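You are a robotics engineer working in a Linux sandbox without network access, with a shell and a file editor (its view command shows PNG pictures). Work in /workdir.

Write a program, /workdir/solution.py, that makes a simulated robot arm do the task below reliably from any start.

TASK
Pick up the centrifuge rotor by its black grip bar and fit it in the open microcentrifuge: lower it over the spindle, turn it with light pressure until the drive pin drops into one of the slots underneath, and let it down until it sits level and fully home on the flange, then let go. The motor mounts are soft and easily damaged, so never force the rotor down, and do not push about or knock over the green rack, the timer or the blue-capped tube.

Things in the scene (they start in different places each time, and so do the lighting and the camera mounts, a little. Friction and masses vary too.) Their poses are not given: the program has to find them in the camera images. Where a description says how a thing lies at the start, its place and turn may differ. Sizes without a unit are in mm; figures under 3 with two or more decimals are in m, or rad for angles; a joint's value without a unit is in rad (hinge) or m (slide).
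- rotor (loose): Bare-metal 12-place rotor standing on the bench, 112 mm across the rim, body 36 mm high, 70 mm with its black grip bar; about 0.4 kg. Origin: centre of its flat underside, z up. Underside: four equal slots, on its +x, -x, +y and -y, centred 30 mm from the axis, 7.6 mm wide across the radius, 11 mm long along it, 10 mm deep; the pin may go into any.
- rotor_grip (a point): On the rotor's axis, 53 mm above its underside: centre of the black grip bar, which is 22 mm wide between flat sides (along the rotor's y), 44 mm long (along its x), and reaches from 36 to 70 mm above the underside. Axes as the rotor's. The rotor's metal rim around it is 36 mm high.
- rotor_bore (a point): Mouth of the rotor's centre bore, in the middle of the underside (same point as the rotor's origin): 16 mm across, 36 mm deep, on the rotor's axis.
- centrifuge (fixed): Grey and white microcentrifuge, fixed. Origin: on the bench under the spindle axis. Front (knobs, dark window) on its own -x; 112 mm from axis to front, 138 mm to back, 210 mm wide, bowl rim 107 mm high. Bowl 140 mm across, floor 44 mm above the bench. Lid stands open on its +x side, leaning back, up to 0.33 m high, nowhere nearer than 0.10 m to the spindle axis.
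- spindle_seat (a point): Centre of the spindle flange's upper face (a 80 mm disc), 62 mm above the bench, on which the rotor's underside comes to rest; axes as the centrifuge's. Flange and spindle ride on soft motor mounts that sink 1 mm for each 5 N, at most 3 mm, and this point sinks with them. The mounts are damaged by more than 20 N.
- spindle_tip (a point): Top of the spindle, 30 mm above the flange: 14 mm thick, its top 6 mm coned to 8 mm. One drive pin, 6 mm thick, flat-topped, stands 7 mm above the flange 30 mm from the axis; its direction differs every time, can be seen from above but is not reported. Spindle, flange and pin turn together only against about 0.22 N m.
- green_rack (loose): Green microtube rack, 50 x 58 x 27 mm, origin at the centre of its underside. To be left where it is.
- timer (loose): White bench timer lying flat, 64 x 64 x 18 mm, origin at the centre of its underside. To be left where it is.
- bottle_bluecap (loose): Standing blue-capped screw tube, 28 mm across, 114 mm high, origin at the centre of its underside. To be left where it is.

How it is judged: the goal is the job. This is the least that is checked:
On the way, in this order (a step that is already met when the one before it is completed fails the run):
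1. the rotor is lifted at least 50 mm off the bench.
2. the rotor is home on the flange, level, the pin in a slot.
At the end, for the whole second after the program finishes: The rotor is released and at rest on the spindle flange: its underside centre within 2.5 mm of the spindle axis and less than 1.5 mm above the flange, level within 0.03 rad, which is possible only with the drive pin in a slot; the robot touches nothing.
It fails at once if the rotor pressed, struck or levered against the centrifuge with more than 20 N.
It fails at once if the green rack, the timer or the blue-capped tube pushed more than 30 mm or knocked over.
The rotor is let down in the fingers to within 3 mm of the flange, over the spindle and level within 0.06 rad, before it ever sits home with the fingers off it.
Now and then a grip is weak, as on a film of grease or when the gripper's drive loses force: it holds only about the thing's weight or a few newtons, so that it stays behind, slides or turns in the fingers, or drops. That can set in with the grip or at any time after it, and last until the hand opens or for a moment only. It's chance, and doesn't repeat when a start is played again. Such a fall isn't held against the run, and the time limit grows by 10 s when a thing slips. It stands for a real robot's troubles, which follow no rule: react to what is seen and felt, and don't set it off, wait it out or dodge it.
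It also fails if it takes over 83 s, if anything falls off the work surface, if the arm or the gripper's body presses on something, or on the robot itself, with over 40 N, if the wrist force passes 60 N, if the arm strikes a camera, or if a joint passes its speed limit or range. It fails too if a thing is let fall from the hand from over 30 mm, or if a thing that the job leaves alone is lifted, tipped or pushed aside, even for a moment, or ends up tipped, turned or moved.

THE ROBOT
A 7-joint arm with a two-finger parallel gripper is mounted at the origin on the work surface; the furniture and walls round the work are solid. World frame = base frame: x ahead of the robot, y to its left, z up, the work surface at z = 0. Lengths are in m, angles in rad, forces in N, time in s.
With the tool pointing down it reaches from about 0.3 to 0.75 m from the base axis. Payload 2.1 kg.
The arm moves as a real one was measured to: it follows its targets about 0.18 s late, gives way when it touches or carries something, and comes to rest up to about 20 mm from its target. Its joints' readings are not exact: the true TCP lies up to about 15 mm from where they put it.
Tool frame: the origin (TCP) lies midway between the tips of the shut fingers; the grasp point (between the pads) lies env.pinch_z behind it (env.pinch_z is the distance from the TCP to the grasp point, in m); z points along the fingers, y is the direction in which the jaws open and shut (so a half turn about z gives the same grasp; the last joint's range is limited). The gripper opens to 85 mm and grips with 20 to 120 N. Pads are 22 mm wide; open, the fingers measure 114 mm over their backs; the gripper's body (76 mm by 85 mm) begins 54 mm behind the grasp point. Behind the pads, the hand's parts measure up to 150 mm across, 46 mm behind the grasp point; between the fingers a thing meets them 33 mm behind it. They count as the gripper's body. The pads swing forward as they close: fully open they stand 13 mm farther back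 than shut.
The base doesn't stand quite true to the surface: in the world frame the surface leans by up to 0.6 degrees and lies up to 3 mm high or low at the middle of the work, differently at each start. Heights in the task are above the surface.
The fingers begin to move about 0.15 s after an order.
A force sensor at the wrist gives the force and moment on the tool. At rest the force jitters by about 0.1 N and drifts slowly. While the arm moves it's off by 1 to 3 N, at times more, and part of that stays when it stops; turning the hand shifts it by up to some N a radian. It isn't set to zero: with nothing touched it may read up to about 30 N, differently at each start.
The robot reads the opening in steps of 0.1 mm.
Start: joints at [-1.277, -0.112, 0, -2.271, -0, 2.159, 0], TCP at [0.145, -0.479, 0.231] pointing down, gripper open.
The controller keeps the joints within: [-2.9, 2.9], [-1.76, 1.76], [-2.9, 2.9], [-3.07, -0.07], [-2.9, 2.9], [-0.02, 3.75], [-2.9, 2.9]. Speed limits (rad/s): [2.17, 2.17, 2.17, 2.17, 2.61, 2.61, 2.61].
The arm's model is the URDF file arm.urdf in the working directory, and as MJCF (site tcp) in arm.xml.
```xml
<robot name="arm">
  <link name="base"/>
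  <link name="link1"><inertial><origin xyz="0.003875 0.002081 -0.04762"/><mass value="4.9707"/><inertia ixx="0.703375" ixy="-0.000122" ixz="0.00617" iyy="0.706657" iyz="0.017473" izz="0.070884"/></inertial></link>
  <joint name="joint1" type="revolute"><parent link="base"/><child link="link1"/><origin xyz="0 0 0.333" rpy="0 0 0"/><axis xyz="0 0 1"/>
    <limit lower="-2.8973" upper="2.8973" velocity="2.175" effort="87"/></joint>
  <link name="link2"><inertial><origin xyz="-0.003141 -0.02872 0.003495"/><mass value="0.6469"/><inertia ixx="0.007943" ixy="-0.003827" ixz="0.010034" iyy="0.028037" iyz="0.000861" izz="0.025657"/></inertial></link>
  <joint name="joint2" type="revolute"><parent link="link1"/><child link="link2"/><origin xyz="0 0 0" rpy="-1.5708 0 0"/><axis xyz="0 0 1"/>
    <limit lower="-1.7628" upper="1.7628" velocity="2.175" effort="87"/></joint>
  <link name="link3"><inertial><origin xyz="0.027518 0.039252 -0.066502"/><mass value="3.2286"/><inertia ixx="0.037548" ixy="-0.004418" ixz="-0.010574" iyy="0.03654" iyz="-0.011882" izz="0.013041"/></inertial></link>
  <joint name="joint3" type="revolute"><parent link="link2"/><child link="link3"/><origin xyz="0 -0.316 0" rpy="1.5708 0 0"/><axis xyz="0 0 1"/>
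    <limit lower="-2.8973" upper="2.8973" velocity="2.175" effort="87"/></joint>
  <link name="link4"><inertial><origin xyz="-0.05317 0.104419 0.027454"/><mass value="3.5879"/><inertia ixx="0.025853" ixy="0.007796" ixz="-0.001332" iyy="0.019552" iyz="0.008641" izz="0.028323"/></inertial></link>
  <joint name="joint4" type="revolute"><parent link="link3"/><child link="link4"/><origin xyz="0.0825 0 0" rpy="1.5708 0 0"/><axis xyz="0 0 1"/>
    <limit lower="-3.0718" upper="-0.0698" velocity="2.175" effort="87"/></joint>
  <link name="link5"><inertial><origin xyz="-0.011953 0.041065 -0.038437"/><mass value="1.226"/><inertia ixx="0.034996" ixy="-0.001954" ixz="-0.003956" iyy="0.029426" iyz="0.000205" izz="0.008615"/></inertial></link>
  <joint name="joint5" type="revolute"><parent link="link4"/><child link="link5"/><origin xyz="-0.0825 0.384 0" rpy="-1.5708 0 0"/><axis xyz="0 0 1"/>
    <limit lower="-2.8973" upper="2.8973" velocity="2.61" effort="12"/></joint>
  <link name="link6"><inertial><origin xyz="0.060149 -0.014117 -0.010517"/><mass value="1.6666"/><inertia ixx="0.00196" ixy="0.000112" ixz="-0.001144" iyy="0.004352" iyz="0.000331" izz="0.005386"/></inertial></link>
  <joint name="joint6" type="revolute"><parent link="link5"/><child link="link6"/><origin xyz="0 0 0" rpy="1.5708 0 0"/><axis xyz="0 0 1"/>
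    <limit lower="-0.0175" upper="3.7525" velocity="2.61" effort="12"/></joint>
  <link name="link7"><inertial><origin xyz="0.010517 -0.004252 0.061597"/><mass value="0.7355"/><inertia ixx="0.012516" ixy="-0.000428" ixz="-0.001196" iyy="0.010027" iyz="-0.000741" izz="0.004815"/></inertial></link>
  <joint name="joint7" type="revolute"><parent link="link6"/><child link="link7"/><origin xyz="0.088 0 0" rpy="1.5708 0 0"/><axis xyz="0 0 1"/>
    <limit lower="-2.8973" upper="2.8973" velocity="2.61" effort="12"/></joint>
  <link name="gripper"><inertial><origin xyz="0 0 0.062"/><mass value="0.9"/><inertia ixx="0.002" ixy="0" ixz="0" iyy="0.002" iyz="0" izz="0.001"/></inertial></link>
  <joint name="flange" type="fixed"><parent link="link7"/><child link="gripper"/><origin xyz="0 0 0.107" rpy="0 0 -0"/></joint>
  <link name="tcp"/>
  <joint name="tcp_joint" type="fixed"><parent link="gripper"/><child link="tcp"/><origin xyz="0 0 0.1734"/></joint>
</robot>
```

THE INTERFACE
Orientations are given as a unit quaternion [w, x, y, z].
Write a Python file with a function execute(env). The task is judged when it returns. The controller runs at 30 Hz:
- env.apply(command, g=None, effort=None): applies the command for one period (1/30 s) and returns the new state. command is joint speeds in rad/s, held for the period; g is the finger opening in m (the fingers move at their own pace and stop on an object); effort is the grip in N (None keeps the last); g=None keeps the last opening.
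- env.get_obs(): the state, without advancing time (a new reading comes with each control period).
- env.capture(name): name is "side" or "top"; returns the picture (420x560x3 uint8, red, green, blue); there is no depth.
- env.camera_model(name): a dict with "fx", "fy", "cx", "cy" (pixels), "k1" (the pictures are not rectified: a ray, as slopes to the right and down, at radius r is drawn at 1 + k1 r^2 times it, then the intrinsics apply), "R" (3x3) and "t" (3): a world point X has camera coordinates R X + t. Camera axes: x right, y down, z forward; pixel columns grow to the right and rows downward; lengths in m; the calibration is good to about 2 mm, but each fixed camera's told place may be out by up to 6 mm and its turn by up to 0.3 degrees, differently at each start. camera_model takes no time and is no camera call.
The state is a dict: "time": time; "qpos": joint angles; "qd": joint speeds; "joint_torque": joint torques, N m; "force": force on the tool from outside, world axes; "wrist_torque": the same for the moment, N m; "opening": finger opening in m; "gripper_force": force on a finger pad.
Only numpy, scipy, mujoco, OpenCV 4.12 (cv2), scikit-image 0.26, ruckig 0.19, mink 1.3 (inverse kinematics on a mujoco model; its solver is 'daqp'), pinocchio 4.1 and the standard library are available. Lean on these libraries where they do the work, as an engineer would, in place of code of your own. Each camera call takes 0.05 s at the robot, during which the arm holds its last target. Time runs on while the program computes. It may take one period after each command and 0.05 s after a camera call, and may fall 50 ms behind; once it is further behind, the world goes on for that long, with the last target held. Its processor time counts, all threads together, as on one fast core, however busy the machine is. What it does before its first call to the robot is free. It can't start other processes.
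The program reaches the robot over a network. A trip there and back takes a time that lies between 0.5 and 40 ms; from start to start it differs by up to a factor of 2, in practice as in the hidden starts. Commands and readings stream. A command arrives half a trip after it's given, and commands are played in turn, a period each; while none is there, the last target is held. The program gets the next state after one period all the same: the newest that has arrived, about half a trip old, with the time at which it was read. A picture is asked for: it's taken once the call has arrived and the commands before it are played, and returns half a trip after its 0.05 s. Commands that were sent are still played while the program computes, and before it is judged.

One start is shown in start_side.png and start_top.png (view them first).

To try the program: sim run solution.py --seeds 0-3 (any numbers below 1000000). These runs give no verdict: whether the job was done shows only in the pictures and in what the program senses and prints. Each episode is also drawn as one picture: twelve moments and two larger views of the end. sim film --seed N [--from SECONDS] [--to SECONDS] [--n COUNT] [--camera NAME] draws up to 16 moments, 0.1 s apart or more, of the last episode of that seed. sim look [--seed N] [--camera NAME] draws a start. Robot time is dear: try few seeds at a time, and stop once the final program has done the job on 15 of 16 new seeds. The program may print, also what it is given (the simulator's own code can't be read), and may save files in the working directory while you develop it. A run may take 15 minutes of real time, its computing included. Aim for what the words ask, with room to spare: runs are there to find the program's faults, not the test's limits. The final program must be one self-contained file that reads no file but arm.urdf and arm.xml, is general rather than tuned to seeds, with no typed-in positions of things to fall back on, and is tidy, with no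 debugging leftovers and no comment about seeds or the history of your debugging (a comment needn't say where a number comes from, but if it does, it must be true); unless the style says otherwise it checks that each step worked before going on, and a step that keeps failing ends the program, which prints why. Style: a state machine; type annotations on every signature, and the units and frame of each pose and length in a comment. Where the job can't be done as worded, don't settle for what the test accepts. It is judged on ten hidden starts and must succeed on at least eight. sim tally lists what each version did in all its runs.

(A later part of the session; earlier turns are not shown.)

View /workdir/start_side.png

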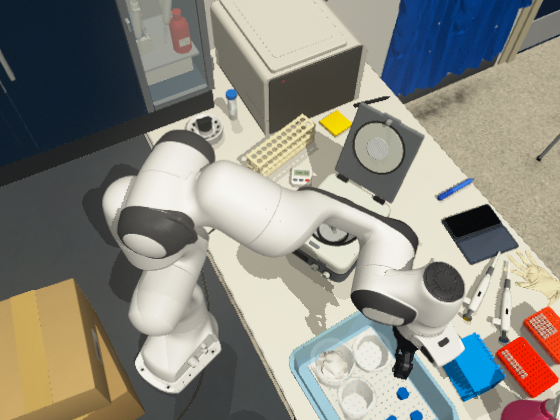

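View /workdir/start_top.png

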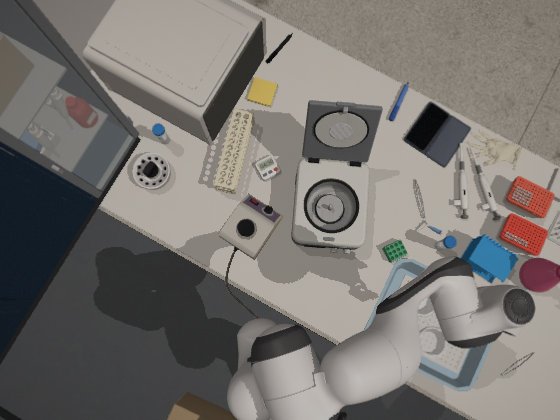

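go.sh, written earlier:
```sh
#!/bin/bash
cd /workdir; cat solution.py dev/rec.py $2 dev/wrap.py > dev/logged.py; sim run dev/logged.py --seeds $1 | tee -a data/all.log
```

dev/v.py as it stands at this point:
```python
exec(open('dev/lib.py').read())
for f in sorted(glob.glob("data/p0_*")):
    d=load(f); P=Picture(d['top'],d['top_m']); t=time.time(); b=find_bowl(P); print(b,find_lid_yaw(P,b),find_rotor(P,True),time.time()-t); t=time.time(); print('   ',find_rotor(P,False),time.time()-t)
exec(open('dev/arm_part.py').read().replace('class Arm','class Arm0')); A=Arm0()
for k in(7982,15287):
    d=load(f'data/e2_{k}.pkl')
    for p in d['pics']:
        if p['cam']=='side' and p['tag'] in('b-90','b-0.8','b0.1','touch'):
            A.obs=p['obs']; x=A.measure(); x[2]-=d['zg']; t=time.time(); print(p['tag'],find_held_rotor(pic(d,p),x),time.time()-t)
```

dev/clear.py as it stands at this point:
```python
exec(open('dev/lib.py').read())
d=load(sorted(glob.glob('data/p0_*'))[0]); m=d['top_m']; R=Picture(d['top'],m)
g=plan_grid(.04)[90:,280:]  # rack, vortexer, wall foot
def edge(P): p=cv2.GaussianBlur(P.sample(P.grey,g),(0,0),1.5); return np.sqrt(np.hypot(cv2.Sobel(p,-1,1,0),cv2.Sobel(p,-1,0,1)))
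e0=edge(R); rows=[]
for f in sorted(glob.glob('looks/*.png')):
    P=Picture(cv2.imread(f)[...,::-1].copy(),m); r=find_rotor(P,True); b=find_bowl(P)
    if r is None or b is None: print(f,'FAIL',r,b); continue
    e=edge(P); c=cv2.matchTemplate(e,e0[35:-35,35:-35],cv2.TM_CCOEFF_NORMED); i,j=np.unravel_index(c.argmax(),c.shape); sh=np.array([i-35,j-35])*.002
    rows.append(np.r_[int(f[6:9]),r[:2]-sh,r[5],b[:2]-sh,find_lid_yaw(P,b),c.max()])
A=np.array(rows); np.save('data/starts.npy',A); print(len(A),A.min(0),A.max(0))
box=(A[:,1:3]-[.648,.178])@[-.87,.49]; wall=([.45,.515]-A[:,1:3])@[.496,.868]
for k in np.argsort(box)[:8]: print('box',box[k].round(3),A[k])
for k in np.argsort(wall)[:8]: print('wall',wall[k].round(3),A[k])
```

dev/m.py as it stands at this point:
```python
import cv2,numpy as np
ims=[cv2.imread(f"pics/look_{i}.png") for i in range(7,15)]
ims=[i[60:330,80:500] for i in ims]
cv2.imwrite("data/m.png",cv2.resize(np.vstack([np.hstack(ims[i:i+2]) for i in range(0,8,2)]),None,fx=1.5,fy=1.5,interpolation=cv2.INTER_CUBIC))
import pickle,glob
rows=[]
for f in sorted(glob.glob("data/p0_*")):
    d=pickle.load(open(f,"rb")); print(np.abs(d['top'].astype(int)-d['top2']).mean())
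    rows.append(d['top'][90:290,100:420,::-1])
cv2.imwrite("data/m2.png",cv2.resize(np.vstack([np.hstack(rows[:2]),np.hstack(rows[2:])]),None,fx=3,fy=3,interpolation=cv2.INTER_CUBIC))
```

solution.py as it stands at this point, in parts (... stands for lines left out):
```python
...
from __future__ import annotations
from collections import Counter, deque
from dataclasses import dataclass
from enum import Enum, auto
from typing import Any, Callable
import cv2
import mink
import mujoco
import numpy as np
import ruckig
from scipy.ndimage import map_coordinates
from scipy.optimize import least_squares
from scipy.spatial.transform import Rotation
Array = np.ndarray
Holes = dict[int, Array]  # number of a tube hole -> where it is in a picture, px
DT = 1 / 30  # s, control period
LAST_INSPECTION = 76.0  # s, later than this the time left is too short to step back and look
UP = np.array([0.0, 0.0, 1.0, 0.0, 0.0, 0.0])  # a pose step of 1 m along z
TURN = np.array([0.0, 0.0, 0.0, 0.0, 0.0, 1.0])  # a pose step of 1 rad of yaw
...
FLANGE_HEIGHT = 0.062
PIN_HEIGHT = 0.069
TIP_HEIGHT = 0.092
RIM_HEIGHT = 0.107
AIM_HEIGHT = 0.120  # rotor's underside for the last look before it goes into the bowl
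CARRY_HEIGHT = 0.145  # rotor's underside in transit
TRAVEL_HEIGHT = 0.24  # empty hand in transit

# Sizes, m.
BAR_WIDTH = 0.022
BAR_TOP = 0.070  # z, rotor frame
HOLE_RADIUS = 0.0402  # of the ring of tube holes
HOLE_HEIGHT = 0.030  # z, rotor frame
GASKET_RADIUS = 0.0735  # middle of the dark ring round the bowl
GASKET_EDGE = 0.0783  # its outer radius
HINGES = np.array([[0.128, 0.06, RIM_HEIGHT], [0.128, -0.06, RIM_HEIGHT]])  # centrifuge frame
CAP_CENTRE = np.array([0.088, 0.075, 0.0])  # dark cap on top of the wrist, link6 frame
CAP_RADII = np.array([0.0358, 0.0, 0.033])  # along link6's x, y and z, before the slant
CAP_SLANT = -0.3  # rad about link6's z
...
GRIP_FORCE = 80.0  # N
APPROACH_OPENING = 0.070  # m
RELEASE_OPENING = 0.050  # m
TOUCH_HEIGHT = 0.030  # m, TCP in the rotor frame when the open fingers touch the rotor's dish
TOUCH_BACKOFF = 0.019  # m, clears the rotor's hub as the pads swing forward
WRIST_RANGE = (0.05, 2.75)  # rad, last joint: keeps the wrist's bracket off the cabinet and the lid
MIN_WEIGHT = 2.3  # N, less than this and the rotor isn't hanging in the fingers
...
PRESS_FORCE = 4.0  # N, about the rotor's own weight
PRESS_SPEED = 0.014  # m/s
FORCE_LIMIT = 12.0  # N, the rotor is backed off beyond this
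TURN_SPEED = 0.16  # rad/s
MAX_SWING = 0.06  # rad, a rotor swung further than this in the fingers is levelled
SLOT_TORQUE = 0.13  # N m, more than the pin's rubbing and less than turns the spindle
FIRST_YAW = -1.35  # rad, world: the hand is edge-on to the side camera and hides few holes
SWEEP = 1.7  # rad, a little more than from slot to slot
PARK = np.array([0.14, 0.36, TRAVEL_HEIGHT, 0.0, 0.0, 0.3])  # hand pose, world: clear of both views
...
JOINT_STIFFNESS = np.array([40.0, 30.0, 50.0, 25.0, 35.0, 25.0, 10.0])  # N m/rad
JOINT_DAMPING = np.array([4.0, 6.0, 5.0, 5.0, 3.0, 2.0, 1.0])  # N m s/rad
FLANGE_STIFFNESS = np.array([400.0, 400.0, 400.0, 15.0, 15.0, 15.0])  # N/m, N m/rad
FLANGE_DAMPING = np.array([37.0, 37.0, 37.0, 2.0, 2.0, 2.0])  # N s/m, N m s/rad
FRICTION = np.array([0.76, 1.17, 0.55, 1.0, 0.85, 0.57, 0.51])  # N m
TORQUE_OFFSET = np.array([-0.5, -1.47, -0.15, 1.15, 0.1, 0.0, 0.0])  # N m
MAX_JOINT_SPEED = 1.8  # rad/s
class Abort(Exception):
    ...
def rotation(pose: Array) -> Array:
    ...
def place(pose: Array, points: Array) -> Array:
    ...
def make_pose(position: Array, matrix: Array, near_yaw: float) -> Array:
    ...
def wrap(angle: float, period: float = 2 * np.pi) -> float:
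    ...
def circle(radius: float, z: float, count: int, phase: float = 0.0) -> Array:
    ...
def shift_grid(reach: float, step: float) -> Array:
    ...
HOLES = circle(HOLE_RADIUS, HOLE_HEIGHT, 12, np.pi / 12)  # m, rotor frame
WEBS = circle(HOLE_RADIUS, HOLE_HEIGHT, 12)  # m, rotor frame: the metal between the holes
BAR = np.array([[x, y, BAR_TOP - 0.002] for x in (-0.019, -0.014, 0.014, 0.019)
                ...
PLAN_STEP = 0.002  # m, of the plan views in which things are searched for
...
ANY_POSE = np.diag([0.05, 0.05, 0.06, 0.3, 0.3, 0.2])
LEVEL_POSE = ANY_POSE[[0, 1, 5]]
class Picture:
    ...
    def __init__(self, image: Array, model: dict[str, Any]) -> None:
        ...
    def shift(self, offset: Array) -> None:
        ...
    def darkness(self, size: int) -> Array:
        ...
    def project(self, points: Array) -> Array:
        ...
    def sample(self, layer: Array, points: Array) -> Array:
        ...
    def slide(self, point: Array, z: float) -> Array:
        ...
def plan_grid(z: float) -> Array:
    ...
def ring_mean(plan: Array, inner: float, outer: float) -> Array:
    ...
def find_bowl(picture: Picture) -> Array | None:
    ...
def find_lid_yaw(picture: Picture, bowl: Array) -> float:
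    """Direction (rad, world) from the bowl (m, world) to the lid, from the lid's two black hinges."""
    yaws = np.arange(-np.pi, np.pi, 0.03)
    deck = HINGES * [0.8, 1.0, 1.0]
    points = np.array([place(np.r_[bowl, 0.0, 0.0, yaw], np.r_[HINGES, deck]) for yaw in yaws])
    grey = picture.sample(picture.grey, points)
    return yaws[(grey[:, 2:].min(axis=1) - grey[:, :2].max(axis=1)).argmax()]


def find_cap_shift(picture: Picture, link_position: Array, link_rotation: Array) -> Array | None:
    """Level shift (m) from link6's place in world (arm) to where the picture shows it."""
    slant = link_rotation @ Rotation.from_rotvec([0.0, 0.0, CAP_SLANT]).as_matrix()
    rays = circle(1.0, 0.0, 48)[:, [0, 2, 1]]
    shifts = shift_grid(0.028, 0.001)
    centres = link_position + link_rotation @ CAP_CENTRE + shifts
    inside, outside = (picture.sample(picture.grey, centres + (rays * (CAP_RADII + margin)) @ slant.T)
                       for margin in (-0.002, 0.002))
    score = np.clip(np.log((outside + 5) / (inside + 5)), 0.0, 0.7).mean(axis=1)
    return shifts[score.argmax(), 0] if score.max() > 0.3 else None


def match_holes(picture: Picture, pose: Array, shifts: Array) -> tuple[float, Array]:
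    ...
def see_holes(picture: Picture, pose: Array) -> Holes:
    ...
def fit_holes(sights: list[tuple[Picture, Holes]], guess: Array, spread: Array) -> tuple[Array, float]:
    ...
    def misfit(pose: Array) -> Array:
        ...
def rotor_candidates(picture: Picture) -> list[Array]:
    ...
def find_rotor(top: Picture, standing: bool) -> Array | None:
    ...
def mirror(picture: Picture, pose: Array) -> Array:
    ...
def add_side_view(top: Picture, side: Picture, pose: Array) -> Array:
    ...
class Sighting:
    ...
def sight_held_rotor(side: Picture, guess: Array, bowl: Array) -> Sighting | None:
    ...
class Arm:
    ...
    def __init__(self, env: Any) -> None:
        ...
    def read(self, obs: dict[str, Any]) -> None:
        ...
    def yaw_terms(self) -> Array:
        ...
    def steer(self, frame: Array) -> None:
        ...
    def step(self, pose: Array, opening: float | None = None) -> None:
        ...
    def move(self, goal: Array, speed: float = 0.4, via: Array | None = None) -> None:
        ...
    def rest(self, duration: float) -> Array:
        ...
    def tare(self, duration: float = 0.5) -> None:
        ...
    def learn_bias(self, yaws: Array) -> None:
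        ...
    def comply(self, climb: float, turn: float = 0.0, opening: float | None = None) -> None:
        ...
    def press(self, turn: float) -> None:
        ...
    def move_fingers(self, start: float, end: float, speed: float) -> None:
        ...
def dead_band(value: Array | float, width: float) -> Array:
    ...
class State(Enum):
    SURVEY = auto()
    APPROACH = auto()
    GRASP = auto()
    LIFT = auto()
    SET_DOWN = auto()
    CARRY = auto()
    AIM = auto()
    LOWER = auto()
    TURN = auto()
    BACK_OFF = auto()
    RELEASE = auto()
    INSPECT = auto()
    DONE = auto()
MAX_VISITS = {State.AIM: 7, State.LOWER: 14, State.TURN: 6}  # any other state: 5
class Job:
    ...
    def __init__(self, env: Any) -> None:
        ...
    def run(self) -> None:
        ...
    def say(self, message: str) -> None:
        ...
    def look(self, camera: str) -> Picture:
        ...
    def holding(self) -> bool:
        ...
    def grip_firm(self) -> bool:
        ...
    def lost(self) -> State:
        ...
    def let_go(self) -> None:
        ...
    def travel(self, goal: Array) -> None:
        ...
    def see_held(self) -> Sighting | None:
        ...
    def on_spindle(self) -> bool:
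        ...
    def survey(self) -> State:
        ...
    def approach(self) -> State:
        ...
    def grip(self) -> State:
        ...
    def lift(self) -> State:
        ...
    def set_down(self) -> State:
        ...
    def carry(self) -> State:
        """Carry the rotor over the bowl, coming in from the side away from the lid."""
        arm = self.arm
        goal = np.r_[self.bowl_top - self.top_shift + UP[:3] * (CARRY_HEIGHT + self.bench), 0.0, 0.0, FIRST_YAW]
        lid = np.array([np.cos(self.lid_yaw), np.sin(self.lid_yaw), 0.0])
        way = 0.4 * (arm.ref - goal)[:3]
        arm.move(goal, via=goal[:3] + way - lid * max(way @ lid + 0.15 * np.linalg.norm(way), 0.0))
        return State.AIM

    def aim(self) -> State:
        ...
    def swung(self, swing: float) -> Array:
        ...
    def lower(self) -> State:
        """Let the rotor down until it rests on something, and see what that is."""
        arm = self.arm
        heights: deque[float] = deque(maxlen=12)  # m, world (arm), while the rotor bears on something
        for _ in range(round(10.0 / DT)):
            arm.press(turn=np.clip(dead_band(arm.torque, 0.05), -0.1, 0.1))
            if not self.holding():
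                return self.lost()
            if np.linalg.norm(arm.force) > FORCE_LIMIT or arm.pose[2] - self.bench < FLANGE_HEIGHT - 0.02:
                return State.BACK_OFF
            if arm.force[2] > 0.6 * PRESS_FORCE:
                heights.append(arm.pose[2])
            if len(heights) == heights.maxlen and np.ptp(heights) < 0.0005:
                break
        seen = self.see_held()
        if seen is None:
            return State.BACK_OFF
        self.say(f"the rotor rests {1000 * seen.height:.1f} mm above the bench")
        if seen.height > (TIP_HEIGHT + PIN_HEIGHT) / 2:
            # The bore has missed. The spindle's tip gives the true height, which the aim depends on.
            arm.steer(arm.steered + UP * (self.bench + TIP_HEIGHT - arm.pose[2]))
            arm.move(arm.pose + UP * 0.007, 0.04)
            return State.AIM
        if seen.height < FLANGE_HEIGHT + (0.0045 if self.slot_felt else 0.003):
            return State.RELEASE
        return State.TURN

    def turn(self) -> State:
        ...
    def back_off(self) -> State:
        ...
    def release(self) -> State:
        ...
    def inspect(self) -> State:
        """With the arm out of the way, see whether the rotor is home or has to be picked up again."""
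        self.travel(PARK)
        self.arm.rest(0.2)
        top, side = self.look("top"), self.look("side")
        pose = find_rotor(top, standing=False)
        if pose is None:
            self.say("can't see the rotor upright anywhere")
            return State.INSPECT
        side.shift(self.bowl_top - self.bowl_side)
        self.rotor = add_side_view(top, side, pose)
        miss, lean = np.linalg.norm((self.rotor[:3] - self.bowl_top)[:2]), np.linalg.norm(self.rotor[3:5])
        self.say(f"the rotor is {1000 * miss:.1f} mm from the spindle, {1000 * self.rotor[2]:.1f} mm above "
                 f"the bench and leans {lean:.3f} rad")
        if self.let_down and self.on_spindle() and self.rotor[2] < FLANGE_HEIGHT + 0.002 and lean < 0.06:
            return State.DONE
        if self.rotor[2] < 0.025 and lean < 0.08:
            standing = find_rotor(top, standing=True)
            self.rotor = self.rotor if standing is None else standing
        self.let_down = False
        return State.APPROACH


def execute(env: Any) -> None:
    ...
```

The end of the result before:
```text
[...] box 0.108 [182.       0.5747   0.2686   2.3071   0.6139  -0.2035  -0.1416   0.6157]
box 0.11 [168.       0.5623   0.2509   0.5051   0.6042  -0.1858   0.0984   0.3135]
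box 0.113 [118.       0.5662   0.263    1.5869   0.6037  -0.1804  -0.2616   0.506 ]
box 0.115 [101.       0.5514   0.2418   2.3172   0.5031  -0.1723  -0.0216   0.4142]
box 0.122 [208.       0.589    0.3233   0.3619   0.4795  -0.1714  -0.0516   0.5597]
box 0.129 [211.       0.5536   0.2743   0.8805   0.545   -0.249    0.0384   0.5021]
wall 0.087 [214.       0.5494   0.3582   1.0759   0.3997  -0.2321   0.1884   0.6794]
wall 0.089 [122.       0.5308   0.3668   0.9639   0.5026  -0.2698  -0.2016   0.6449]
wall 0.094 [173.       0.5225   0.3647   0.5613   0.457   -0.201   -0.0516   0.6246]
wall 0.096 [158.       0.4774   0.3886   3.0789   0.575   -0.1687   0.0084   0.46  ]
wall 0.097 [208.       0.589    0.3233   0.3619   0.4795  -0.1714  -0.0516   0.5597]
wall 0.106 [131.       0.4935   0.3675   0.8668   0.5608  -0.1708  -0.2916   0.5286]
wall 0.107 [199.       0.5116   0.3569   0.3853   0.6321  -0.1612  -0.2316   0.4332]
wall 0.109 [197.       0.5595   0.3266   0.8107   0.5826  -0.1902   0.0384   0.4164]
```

```bash
cd /workdir; python3 - <<'E'
s=open('solution.py').read()
def rep(a,b):
    global s
    assert s.count(a)==1,(s.count(a),a); s=s.replace(a,b)
a=s.index('        """Carry the rotor over the bowl'); b=s.index("    def aim")
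s=s[:a]+'''        """Carry the rotor over the bowl, curving in from the base's side, away from the lid."""
        arm = self.arm
        goal = np.r_[self.bowl_top - self.top_shift + UP[:3] * (CARRY_HEIGHT + self.bench), 0.0, 0.0, FIRST_YAW]
        via = (arm.ref + goal)[:3] / 2
        span = np.linalg.norm((arm.ref - goal)[:2])
        inwards = np.clip(np.linalg.norm(via[:2]) - CARRY_RADIUS, 0.0, 0.4 * span)
        via[:2] *= 1 - inwards / np.linalg.norm(via[:2])
        lid = np.array([np.cos(self.lid_yaw), np.sin(self.lid_yaw), 0.0])
        arm.move(goal, via=via - lid * max((via - goal[:3]) @ lid + 0.06 * span, 0.0))
        return State.AIM

'''+s[b:]
rep("# Sizes, m.\n","# Sizes, m.\nCARRY_RADIUS = 0.42  # from the base: the carry bends towards this, clear of tall things further out\n")
rep("(0.0045 if self.slot_felt else 0.003)","(0.0045 if self.slot_felt else 0.0025)")
rep("FLANGE_HEIGHT + 0.002 and lean < 0.06","FLANGE_HEIGHT + 0.001 and lean < 0.07")
a=s.index('    """Direction (rad, world) from the bowl'); b=s.index("def find_cap_shift")
s=s[:a]+'''    """Direction (rad, world) from the bowl (m, world) to the lid, which is on the far side from the
    base: where two black hinges stand behind the white deck."""
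    yaws = np.arctan2(bowl[1], bowl[0]) + np.arange(-1.2, 1.2, 0.03)
    deck = HINGES * [0.8, 1.0, 1.0]
    points = np.array([place(np.r_[bowl, 0.0, 0.0, yaw], np.r_[HINGES, deck]) for yaw in yaws])
    grey = np.log(picture.sample(picture.grey, points) + 10)
    return yaws[(grey[:, 2:].min(axis=1) - grey[:, :2].max(axis=1)).argmax()]


'''+s[b:]
open('solution.py','w').write(s)
E
python3 - <<'E'
exec(open('dev/lib.py').read())
A=np.load('data/starts.npy'); m=load(sorted(glob.glob('data/p0_*'))[0])['top_m']; o=[]; Y=[]
for a in A:
    im=cv2.imread(f'looks/{int(a[0])}.png')[...,::-1].copy(); P=Picture(im,m); b=find_bowl(P); y=find_lid_yaw(P,b); Y.append(y)
    if abs(y-a[6])>.08 or abs(y)>.36:
        print(a[0],a[6],y); u=P.project(b+[0,0,.1]); c=crop(im,u,70,3)
        for px in P.project(place(np.r_[b,0,0,y],HINGES)): cv2.circle(c,tuple(((px-u.astype(int)-.5)*3+210).astype(int)),3,(0,0,255),-1)
        o.append(c)
print(min(Y),max(Y)); cv2.imwrite('data/m.png',np.hstack(o[:5]))
E
for s in 181 192 168 214; do dev/go.sh $s > data/o_$s.txt & done; wait; cat data/o_{181,192,168,214}.txt | grep -v -E '  [A-Z_]+$'
```

View /workdir/data/m.png

```text
100.0 -0.3515926535898113 -0.23519855557955677
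103.0 0.1584073464101854 0.253810622746296
105.0 -3.1115926535897933 -0.035200523701314324
107.0 0.09840734641018578 0.2140085605437334
122.0 -0.20159265358981227 -0.08999856583558408
128.0 -0.11159265358981285 -0.0013408779048444397
137.0 -3.0515926535897937 0.06668861798523479
154.0 -0.14159265358981266 -0.23798383716922233
169.0 -3.021592653589794 0.1398951216355182
170.0 0.3084073464101844 0.20541402108418944
178.0 0.09840734641018578 0.2305029641585381
183.0 2.888407346410167 -0.22402220854341223
186.0 0.06840734641018598 0.18895334597432212
192.0 -0.3215926535898115 -0.19310821952442309
193.0 -0.23159265358981207 -0.3390436841074599
204.0 -0.11159265358981285 -0.23934962085246275
-0.3542763475726483 0.3023145260650522
seed 181: ran (68.73 s, 2.14 s of it while the program computed)
  peaks (forces smoothed over 0.04 s; joint_speed as a share of its limit): {'wrist_N': 4.95, 'joint_speed': 0.52}
  printed:
     13.6 s  the fingers closed to 0 mm, which isn't the bar
     18.4 s  the rotor is 437.1 mm from the spindle, 0.5 mm above the bench and leans 0.026 rad
     25.7 s  the fingers closed to 0 mm, which isn't the bar
     30.6 s  the rotor is 437.1 mm from the spindle, 0.5 mm above the bench and leans 0.025 rad
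     37.9 s  the fingers closed to 0 mm, which isn't the bar
     42.7 s  the rotor is 437.1 mm from the spindle, 0.5 mm above the bench and leans 0.025 rad
     50.0 s  the fingers closed to 0 mm, which isn't the bar
     54.8 s  the rotor is 437.1 mm from the spindle, 0.5 mm above the bench and leans 0.025 rad
     62.2 s  the fingers closed to 0 mm, which isn't the bar
     67.0 s  the rotor is 437.1 mm from the spindle, 0.5 mm above the bench and leans 0.025 rad
     67.0 s  stopped: APPROACH has been tried 5 times
    top_shift [-0.003  0.003  0.   ] bench None lid 0.11914894684340632 bowl [ 0.6149 -0.1908  0.    ] [ 0.62659042 -0.19700954  0.        ]
    saved data/r_24856.pkl
seed 181 drawn, picture: /workdir/pics/film_31_181.png
1 run
seed 192: ran (34.76 s, 0.52 s of it while the program computed)
  peaks (forces smoothed over 0.04 s; joint_speed as a share of its limit): {'wrist_N': 5.39, 'joint_speed': 0.64}
  printed:
     16.6 s  weight 4.0 N
     20.5 s  off the spindle by [0.3 5.6] mm
     21.8 s  off the spindle by [-0.   0.1] mm
     27.7 s  the rotor rests 59.5 mm above the bench
     33.2 s  the rotor is 0.9 mm from the spindle, 60.6 mm above the bench and leans 0.022 rad
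     33.2 s  done
    top_shift [-0.003 -0.003  0.   ] bench 0.008169466211644744 lid -0.3241815177205682 bowl [ 0.6706 -0.1814  0.    ] [ 0.67263536 -0.18210587  0.        ]
    saved data/r_914.pkl
seed 192 drawn, picture: /workdir/pics/film_33_192.png
1 run
seed 168: ran (64.56 s, 0.36 s of it while the program computed)
  peaks (forces smoothed over 0.04 s; joint_speed as a share of its limit): {'wrist_N': 6.16, 'joint_speed': 0.52}
  printed:
     16.6 s  weight 4.4 N
     20.3 s  can't make out the rotor in the hand
     21.4 s  can't make out the rotor in the hand
     22.6 s  can't make out the rotor in the hand
     23.7 s  can't make out the rotor in the hand
     24.9 s  can't make out the rotor in the hand
     26.0 s  off the spindle by [4.6 9.1] mm
     27.3 s  can't make out the rotor in the hand
     28.8 s  can't make out the rotor in the hand
     30.0 s  can't make out the rotor in the hand
     31.1 s  can't make out the rotor in the hand
     32.3 s  can't make out the rotor in the hand
     33.9 s  can't make out the rotor in the hand
     35.1 s  can't make out the rotor in the hand
     36.2 s  can't make out the rotor in the hand
     37.4 s  can't make out the rotor in the hand
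     38.5 s  can't make out the rotor in the hand
     40.2 s  can't make out the rotor in the hand
     41.3 s  can't make out the rotor in the hand
     42.5 s  can't make out the rotor in the hand
     43.6 s  can't make out the rotor in the hand
     44.8 s  can't make out the rotor in the hand
     46.5 s  can't make out the rotor in the hand
     47.6 s  can't make out the rotor in the hand
     48.8 s  can't make out the rotor in the hand
     49.9 s  can't make out the rotor in the hand
     51.1 s  can't make out the rotor in the hand
     52.7 s  can't make out the rotor in the hand
     53.9 s  can't make out the rotor in the hand
     55.0 s  can't make out the rotor in the hand
     56.2 s  can't make out the rotor in the hand
     57.3 s  can't make out the rotor in the hand
     59.0 s  can't make out the rotor in the hand
     60.1 s  can't make out the rotor in the hand
     61.3 s  can't make out the rotor in the hand
     62.4 s  can't make out the rotor in the hand
     63.2 s  stopped: AIM has been tried 7 times
    top_shift [-0.007 -0.003  0.   ] bench 0.0029489732913913144 lid 0.12591751025982728 bowl [ 0.6309 -0.1706  0.    ] [ 0.62375641 -0.17405984  0.        ]
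    saved data/r_45718.pkl
seed 168 drawn, picture: /workdir/pics/film_32_168.png
1 run
seed 214: ran (38.83 s, 0.53 s of it while the program computed)
  peaks (forces smoothed over 0.04 s; joint_speed as a share of its limit): {'wrist_N': 6.13, 'joint_speed': 0.65}
  printed:
     17.4 s  weight 4.4 N
     21.5 s  off the spindle by [0.7 7.1] mm
     22.8 s  off the spindle by [ 0.9 -0.6] mm
     28.7 s  the rotor rests 65.7 mm above the bench
     31.6 s  the rotor rests 61.2 mm above the bench
     37.3 s  the rotor is 0.2 mm from the spindle, 61.1 mm above the bench and leans 0.029 rad
     37.3 s  done
    top_shift [-0.004 -0.004  0.   ] bench 0.002414045502965416 lid 0.1669042858746519 bowl [ 0.3947 -0.2276  0.    ] [ 0.39975784 -0.21637138  0.        ]
    saved data/r_436.pkl
seed 214 drawn, picture: /workdir/pics/film_34_214.png
1 run
```

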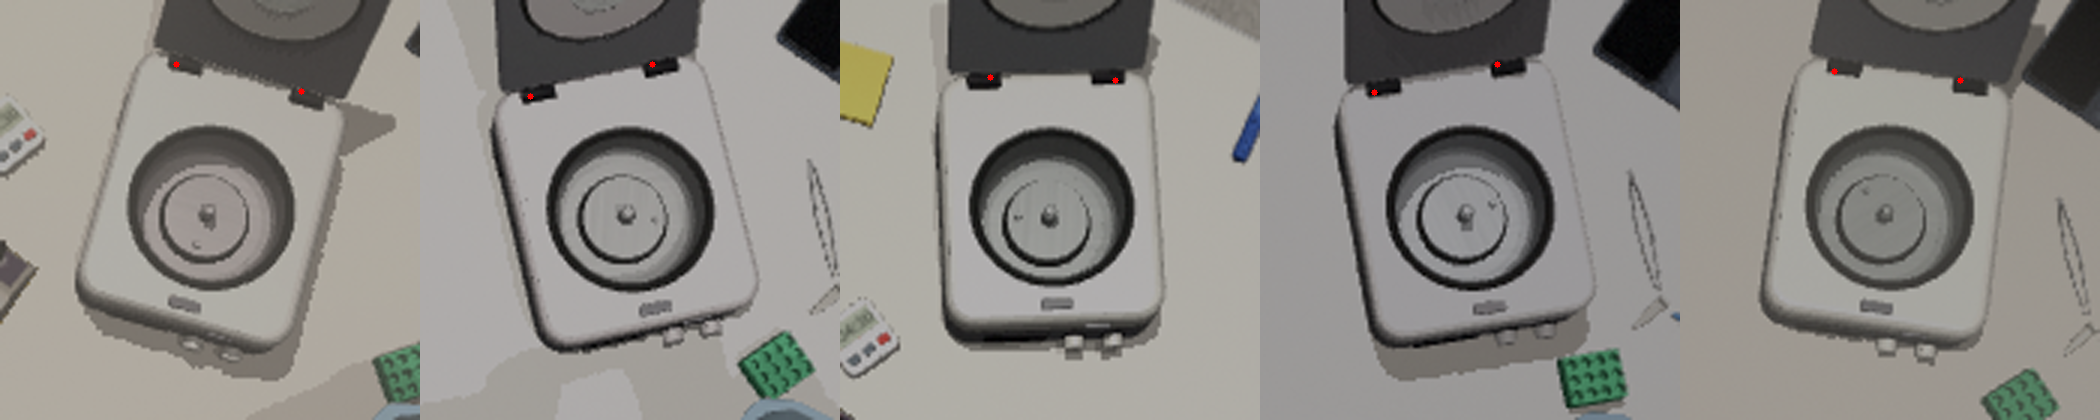

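```bash
cd /workdir; python3 - <<'E'
exec(open('dev/lib.py').read())
d=load(24856)
for l in d['log']:
    if 10.3<l['time']<12: print(round(l['time'],2),l['pose'],l['F'].round(1),l['wrist_torque'].round(2))
print(find_rotor(pic(d,d['pics'][0]),True))
d=load(45718); o=[]; T=np.array([l['time'] for l in d['log']])
for p in [p for p in d['pics'] if p['tag']=='AIM'][:12]:
    P=pic(d,p); u=P.project(d['bowl_side']+[0,0,.15]); c=crop(p['im'],u,40,6)
    x=d['log'][np.searchsorted(T,p['obs']['time'])-1]['pose'].copy(); x[2]-=d['bench']; x[:2]=d['bowl_side'][:2]; sc,ps=match_holes(P,x,shift_grid(.04,.002)); h=see_holes(P,ps); print(sc,ps-x,len(h))
    for px in P.project(place(ps,HOLES)): cv2.circle(c,tuple(((px-u.astype(int)-.5)*6+240).astype(int)),2,(0,0,255),-1)
    for px in h.values(): cv2.circle(c,tuple(((px-u.astype(int)-.5)*6+240).astype(int)),2,(0,255,0),-1)
    o.append(c)
cv2.imwrite('data/m2.png',np.vstack([np.hstack(o[i:i+4]) for i in(0,4,8)]))
E
```

View /workdir/data/m2.png

```text
10.32 [ 0.5772  0.241   0.106   0.002  -0.0042 -0.0534] [ 0.1  0.4 -0.4] [-0.35  0.13 -0.08]
10.35 [ 0.5771  0.241   0.106   0.0019 -0.0039 -0.0532] [-0.2  0.1 -0.2] [-0.33  0.11 -0.07]
10.38 [ 0.5771  0.241   0.106   0.0018 -0.0037 -0.0531] [-0.1 -0.1 -0.1] [-0.33  0.12 -0.07]
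10.42 [ 0.577   0.2409  0.1059  0.0018 -0.0036 -0.0529] [-0.1  0.1 -0.2] [-0.34  0.11 -0.07]
10.45 [ 0.577   0.2409  0.1059  0.0017 -0.0033 -0.0527] [ 0.1  0.2 -0. ] [-0.34  0.13 -0.07]
10.48 [ 0.577   0.2409  0.1059  0.0016 -0.0033 -0.0526] [ 0.1 -0.  -0.1] [-0.34  0.13 -0.07]
10.52 [ 0.5769  0.2409  0.1058  0.0016 -0.0031 -0.0526] [-0.3  0.   0.1] [-0.34  0.13 -0.07]
10.55 [ 0.5768  0.2408  0.1055  0.0014 -0.0027 -0.0526] [-0.2 -0.1  0.2] [-0.32  0.13 -0.09]
10.58 [ 0.5767  0.2408  0.1051  0.0012 -0.0022 -0.0526] [0.  0.1 0.1] [-0.33  0.11 -0.07]
10.62 [ 0.5765  0.2407  0.1046  0.001  -0.0018 -0.0526] [ 0.2 -0.3 -0.1] [-0.33  0.11 -0.08]
10.65 [ 0.5764  0.2407  0.1039  0.0009 -0.0016 -0.0526] [ 0.  -0.3  0.5] [-0.34  0.11 -0.08]
10.68 [ 0.5762  0.2406  0.1031  0.0009 -0.0014 -0.0526] [-0.1 -0.1  0.4] [-0.33  0.12 -0.07]
10.72 [ 0.576   0.2405  0.1021  0.0008 -0.0013 -0.0526] [-0.5 -0.4  0.3] [-0.33  0.12 -0.08]
10.75 [ 0.5759  0.2404  0.101   0.0008 -0.0012 -0.0526] [ 0.2 -0.2 -0.3] [-0.34  0.14 -0.08]
10.78 [ 0.5758  0.2404  0.0998  0.0007 -0.0011 -0.0526] [ 0.  -0.3  0.2] [-0.33  0.13 -0.07]
10.82 [ 0.5757  0.2404  0.0984  0.0007 -0.0011 -0.0526] [-0.1 -0.4  0.3] [-0.33  0.14 -0.08]
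10.85 [ 0.5757  0.2404  0.097   0.0007 -0.0011 -0.0526] [ 0.3 -0.2  0.8] [-0.31  0.11 -0.08]
10.88 [ 0.5758  0.2404  0.0955  0.0007 -0.0011 -0.0526] [0.3 0.4 0.3] [-0.31  0.1  -0.09]
10.92 [ 0.5759  0.2405  0.094   0.0008 -0.0011 -0.0526] [-0.  -0.3  0.5] [-0.32  0.13 -0.07]
10.95 [ 0.576   0.2405  0.0924  0.0008 -0.0012 -0.0526] [ 0.2 -0.2  0.3] [-0.34  0.11 -0.07]
10.98 [ 0.5762  0.2406  0.0909  0.0008 -0.0012 -0.0526] [ 0.9 -0.4  0.3] [-0.32  0.12 -0.07]
11.02 [ 0.5763  0.2406  0.0893  0.0008 -0.0013 -0.0526] [ 0.8 -0.1  0.4] [-0.32  0.12 -0.08]
11.05 [ 0.5764  0.2407  0.0877  0.0008 -0.0012 -0.0526] [ 0.2 -0.2  0.4] [-1.09 -0.2  -0.33]
11.08 [ 0.5765  0.2407  0.0863  0.0009 -0.0015 -0.0526] [-5.8 -2.2  9.5] [-0.48 -0.01 -0.13]
11.12 [ 0.5772  0.2412  0.0859  0.0021 -0.0043 -0.0524] [-2.5 -0.3  4.4] [-0.43  0.03 -0.13]
11.15 [ 0.5776  0.2415  0.0858  0.0028 -0.0061 -0.0521] [-2.   0.6  3.9] [-0.44  0.02 -0.12]
11.18 [ 0.5779  0.2418  0.0856  0.0033 -0.0073 -0.0519] [-2.3  0.3  4.1] [-0.47  0.   -0.14]
11.22 [ 0.5781  0.242   0.0855  0.0038 -0.0084 -0.0517] [-2.6  0.6  4.9] [-0.33  0.06 -0.04]
11.25 [ 0.5782  0.2421  0.0856  0.004  -0.0089 -0.0516] [-1.1  0.9  2.4] [-0.36  0.09 -0.07]
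11.28 [ 0.5781  0.2421  0.0855  0.0039 -0.0086 -0.0515] [-1.5  0.9  2.9] [-0.37  0.07 -0.06]
11.32 [ 0.578   0.2421  0.0855  0.0039 -0.0086 -0.0515] [-1.5  0.9  3. ] [-0.26  0.07 -0.03]
11.35 [ 0.578   0.2421  0.0857  0.0039 -0.0086 -0.0515] [-0.4  0.9  1.2] [-0.34  0.12 -0.09]
11.38 [ 0.5778  0.242   0.086   0.0035 -0.0076 -0.0515] [-0.1 -0.1 -0.3] [-0.37  0.15 -0.08]
11.42 [ 0.5774  0.2418  0.0866  0.0028 -0.006  -0.0515] [-0.2  0.1 -0.5] [-0.33  0.14 -0.08]
11.45 [ 0.577   0.2417  0.0877  0.0021 -0.0044 -0.0515] [-0.4  0.2 -0.6] [-0.35  0.13 -0.06]
11.48 [ 0.5768  0.2416  0.0892  0.0016 -0.0031 -0.0515] [-0.2 -0.5 -0.6] [-0.33  0.13 -0.07]
11.52 [ 0.5767  0.2415  0.0912  0.0012 -0.0021 -0.0515] [ 0.   0.1 -0. ] [-0.33  0.13 -0.07]
11.55 [ 0.5767  0.2415  0.0935  0.0009 -0.0014 -0.0515] [-0.2  0.2  0.2] [-0.36  0.12 -0.08]
11.58 [ 0.5767  0.2416  0.0959  0.0007 -0.0009 -0.0515] [ 0.  -0.   0.9] [-0.32  0.11 -0.06]
11.62 [ 0.5767  0.2416  0.0983  0.0006 -0.0006 -0.0515] [-0.2  0.6  0.8] [-0.31  0.12 -0.07]
11.65 [ 0.5768  0.2416  0.1005  0.0005 -0.0004 -0.0515] [-0.   0.2  1.7] [-0.32  0.08 -0.08]
11.68 [ 0.5767  0.2416  0.1023  0.0005 -0.0004 -0.0515] [0.3 0.2 1.3] [-0.32  0.13 -0.07]
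11.72 [ 0.5767  0.2415  0.1036  0.0005 -0.0005 -0.0515] [-0.4  0.2  0.7] [-0.33  0.11 -0.08]
11.75 [ 0.5766  0.2415  0.1044  0.0005 -0.0005 -0.0515] [-0.  -0.5  0.9] [-0.33  0.11 -0.08]
11.78 [ 0.5765  0.2415  0.1048  0.0005 -0.0005 -0.0515] [-0.3  0.   0.4] [-0.32  0.12 -0.08]
11.82 [ 0.5764  0.2414  0.1049  0.0005 -0.0004 -0.0515] [-0.1  0.1  0.3] [-0.34  0.1  -0.08]
11.85 [ 0.5763  0.2414  0.1049  0.0004 -0.0002 -0.0515] [ 0.3 -0.   0.2] [-0.33  0.12 -0.08]
11.88 [ 0.5761  0.2413  0.1047  0.0003  0.0001 -0.0515] [ 0.4 -0.2 -0.1] [-0.32  0.12 -0.08]
11.92 [ 0.5758  0.2412  0.1046  0.0001  0.0005 -0.0515] [0.1 0.5 0.4] [-0.34  0.11 -0.07]
11.95 [ 0.5756  0.2411  0.1044 -0.0001  0.0009 -0.0515] [0.4 0.2 0.1] [-0.32  0.12 -0.07]
11.98 [ 0.5755  0.241   0.1042 -0.0002  0.0013 -0.0515] [ 0.4 -0.1 -0.1] [-0.33  0.14 -0.09]
[ 0.5729  0.2437 -0.      0.      0.     -0.0506]
0.10915206 [0.038 0.028 0.    0.    0.    0.   ] 1
0.12846994 [0.032 0.03  0.    0.    0.    0.   ] 2
0.13290742 [-0.02   0.016  0.     0.     0.     0.   ] 2
0.12092498 [-0.04  0.02  0.    0.    0.    0.  ] 1
0.1067802 [ 0.026 -0.038  0.     0.     0.     0.   ] 1
0.09643957 [0.002 0.006 0.    0.    0.    0.   ] 7
0.13241643 [ 0.03  -0.038  0.     0.     0.     0.   ] 1
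0.118211485 [ 0.036 -0.012  0.     0.     0.     0.   ] 1
0.1023578 [-0.04  0.04  0.    0.    0.    0.  ] 2
0.09885588 [ 0.02  -0.022  0.     0.     0.     0.   ] 2
0.13036352 [ 0.03  -0.036  0.     0.     0.     0.   ] 0
0.11274152 [-0.034  0.032  0.     0.     0.     0.   ] 1
```

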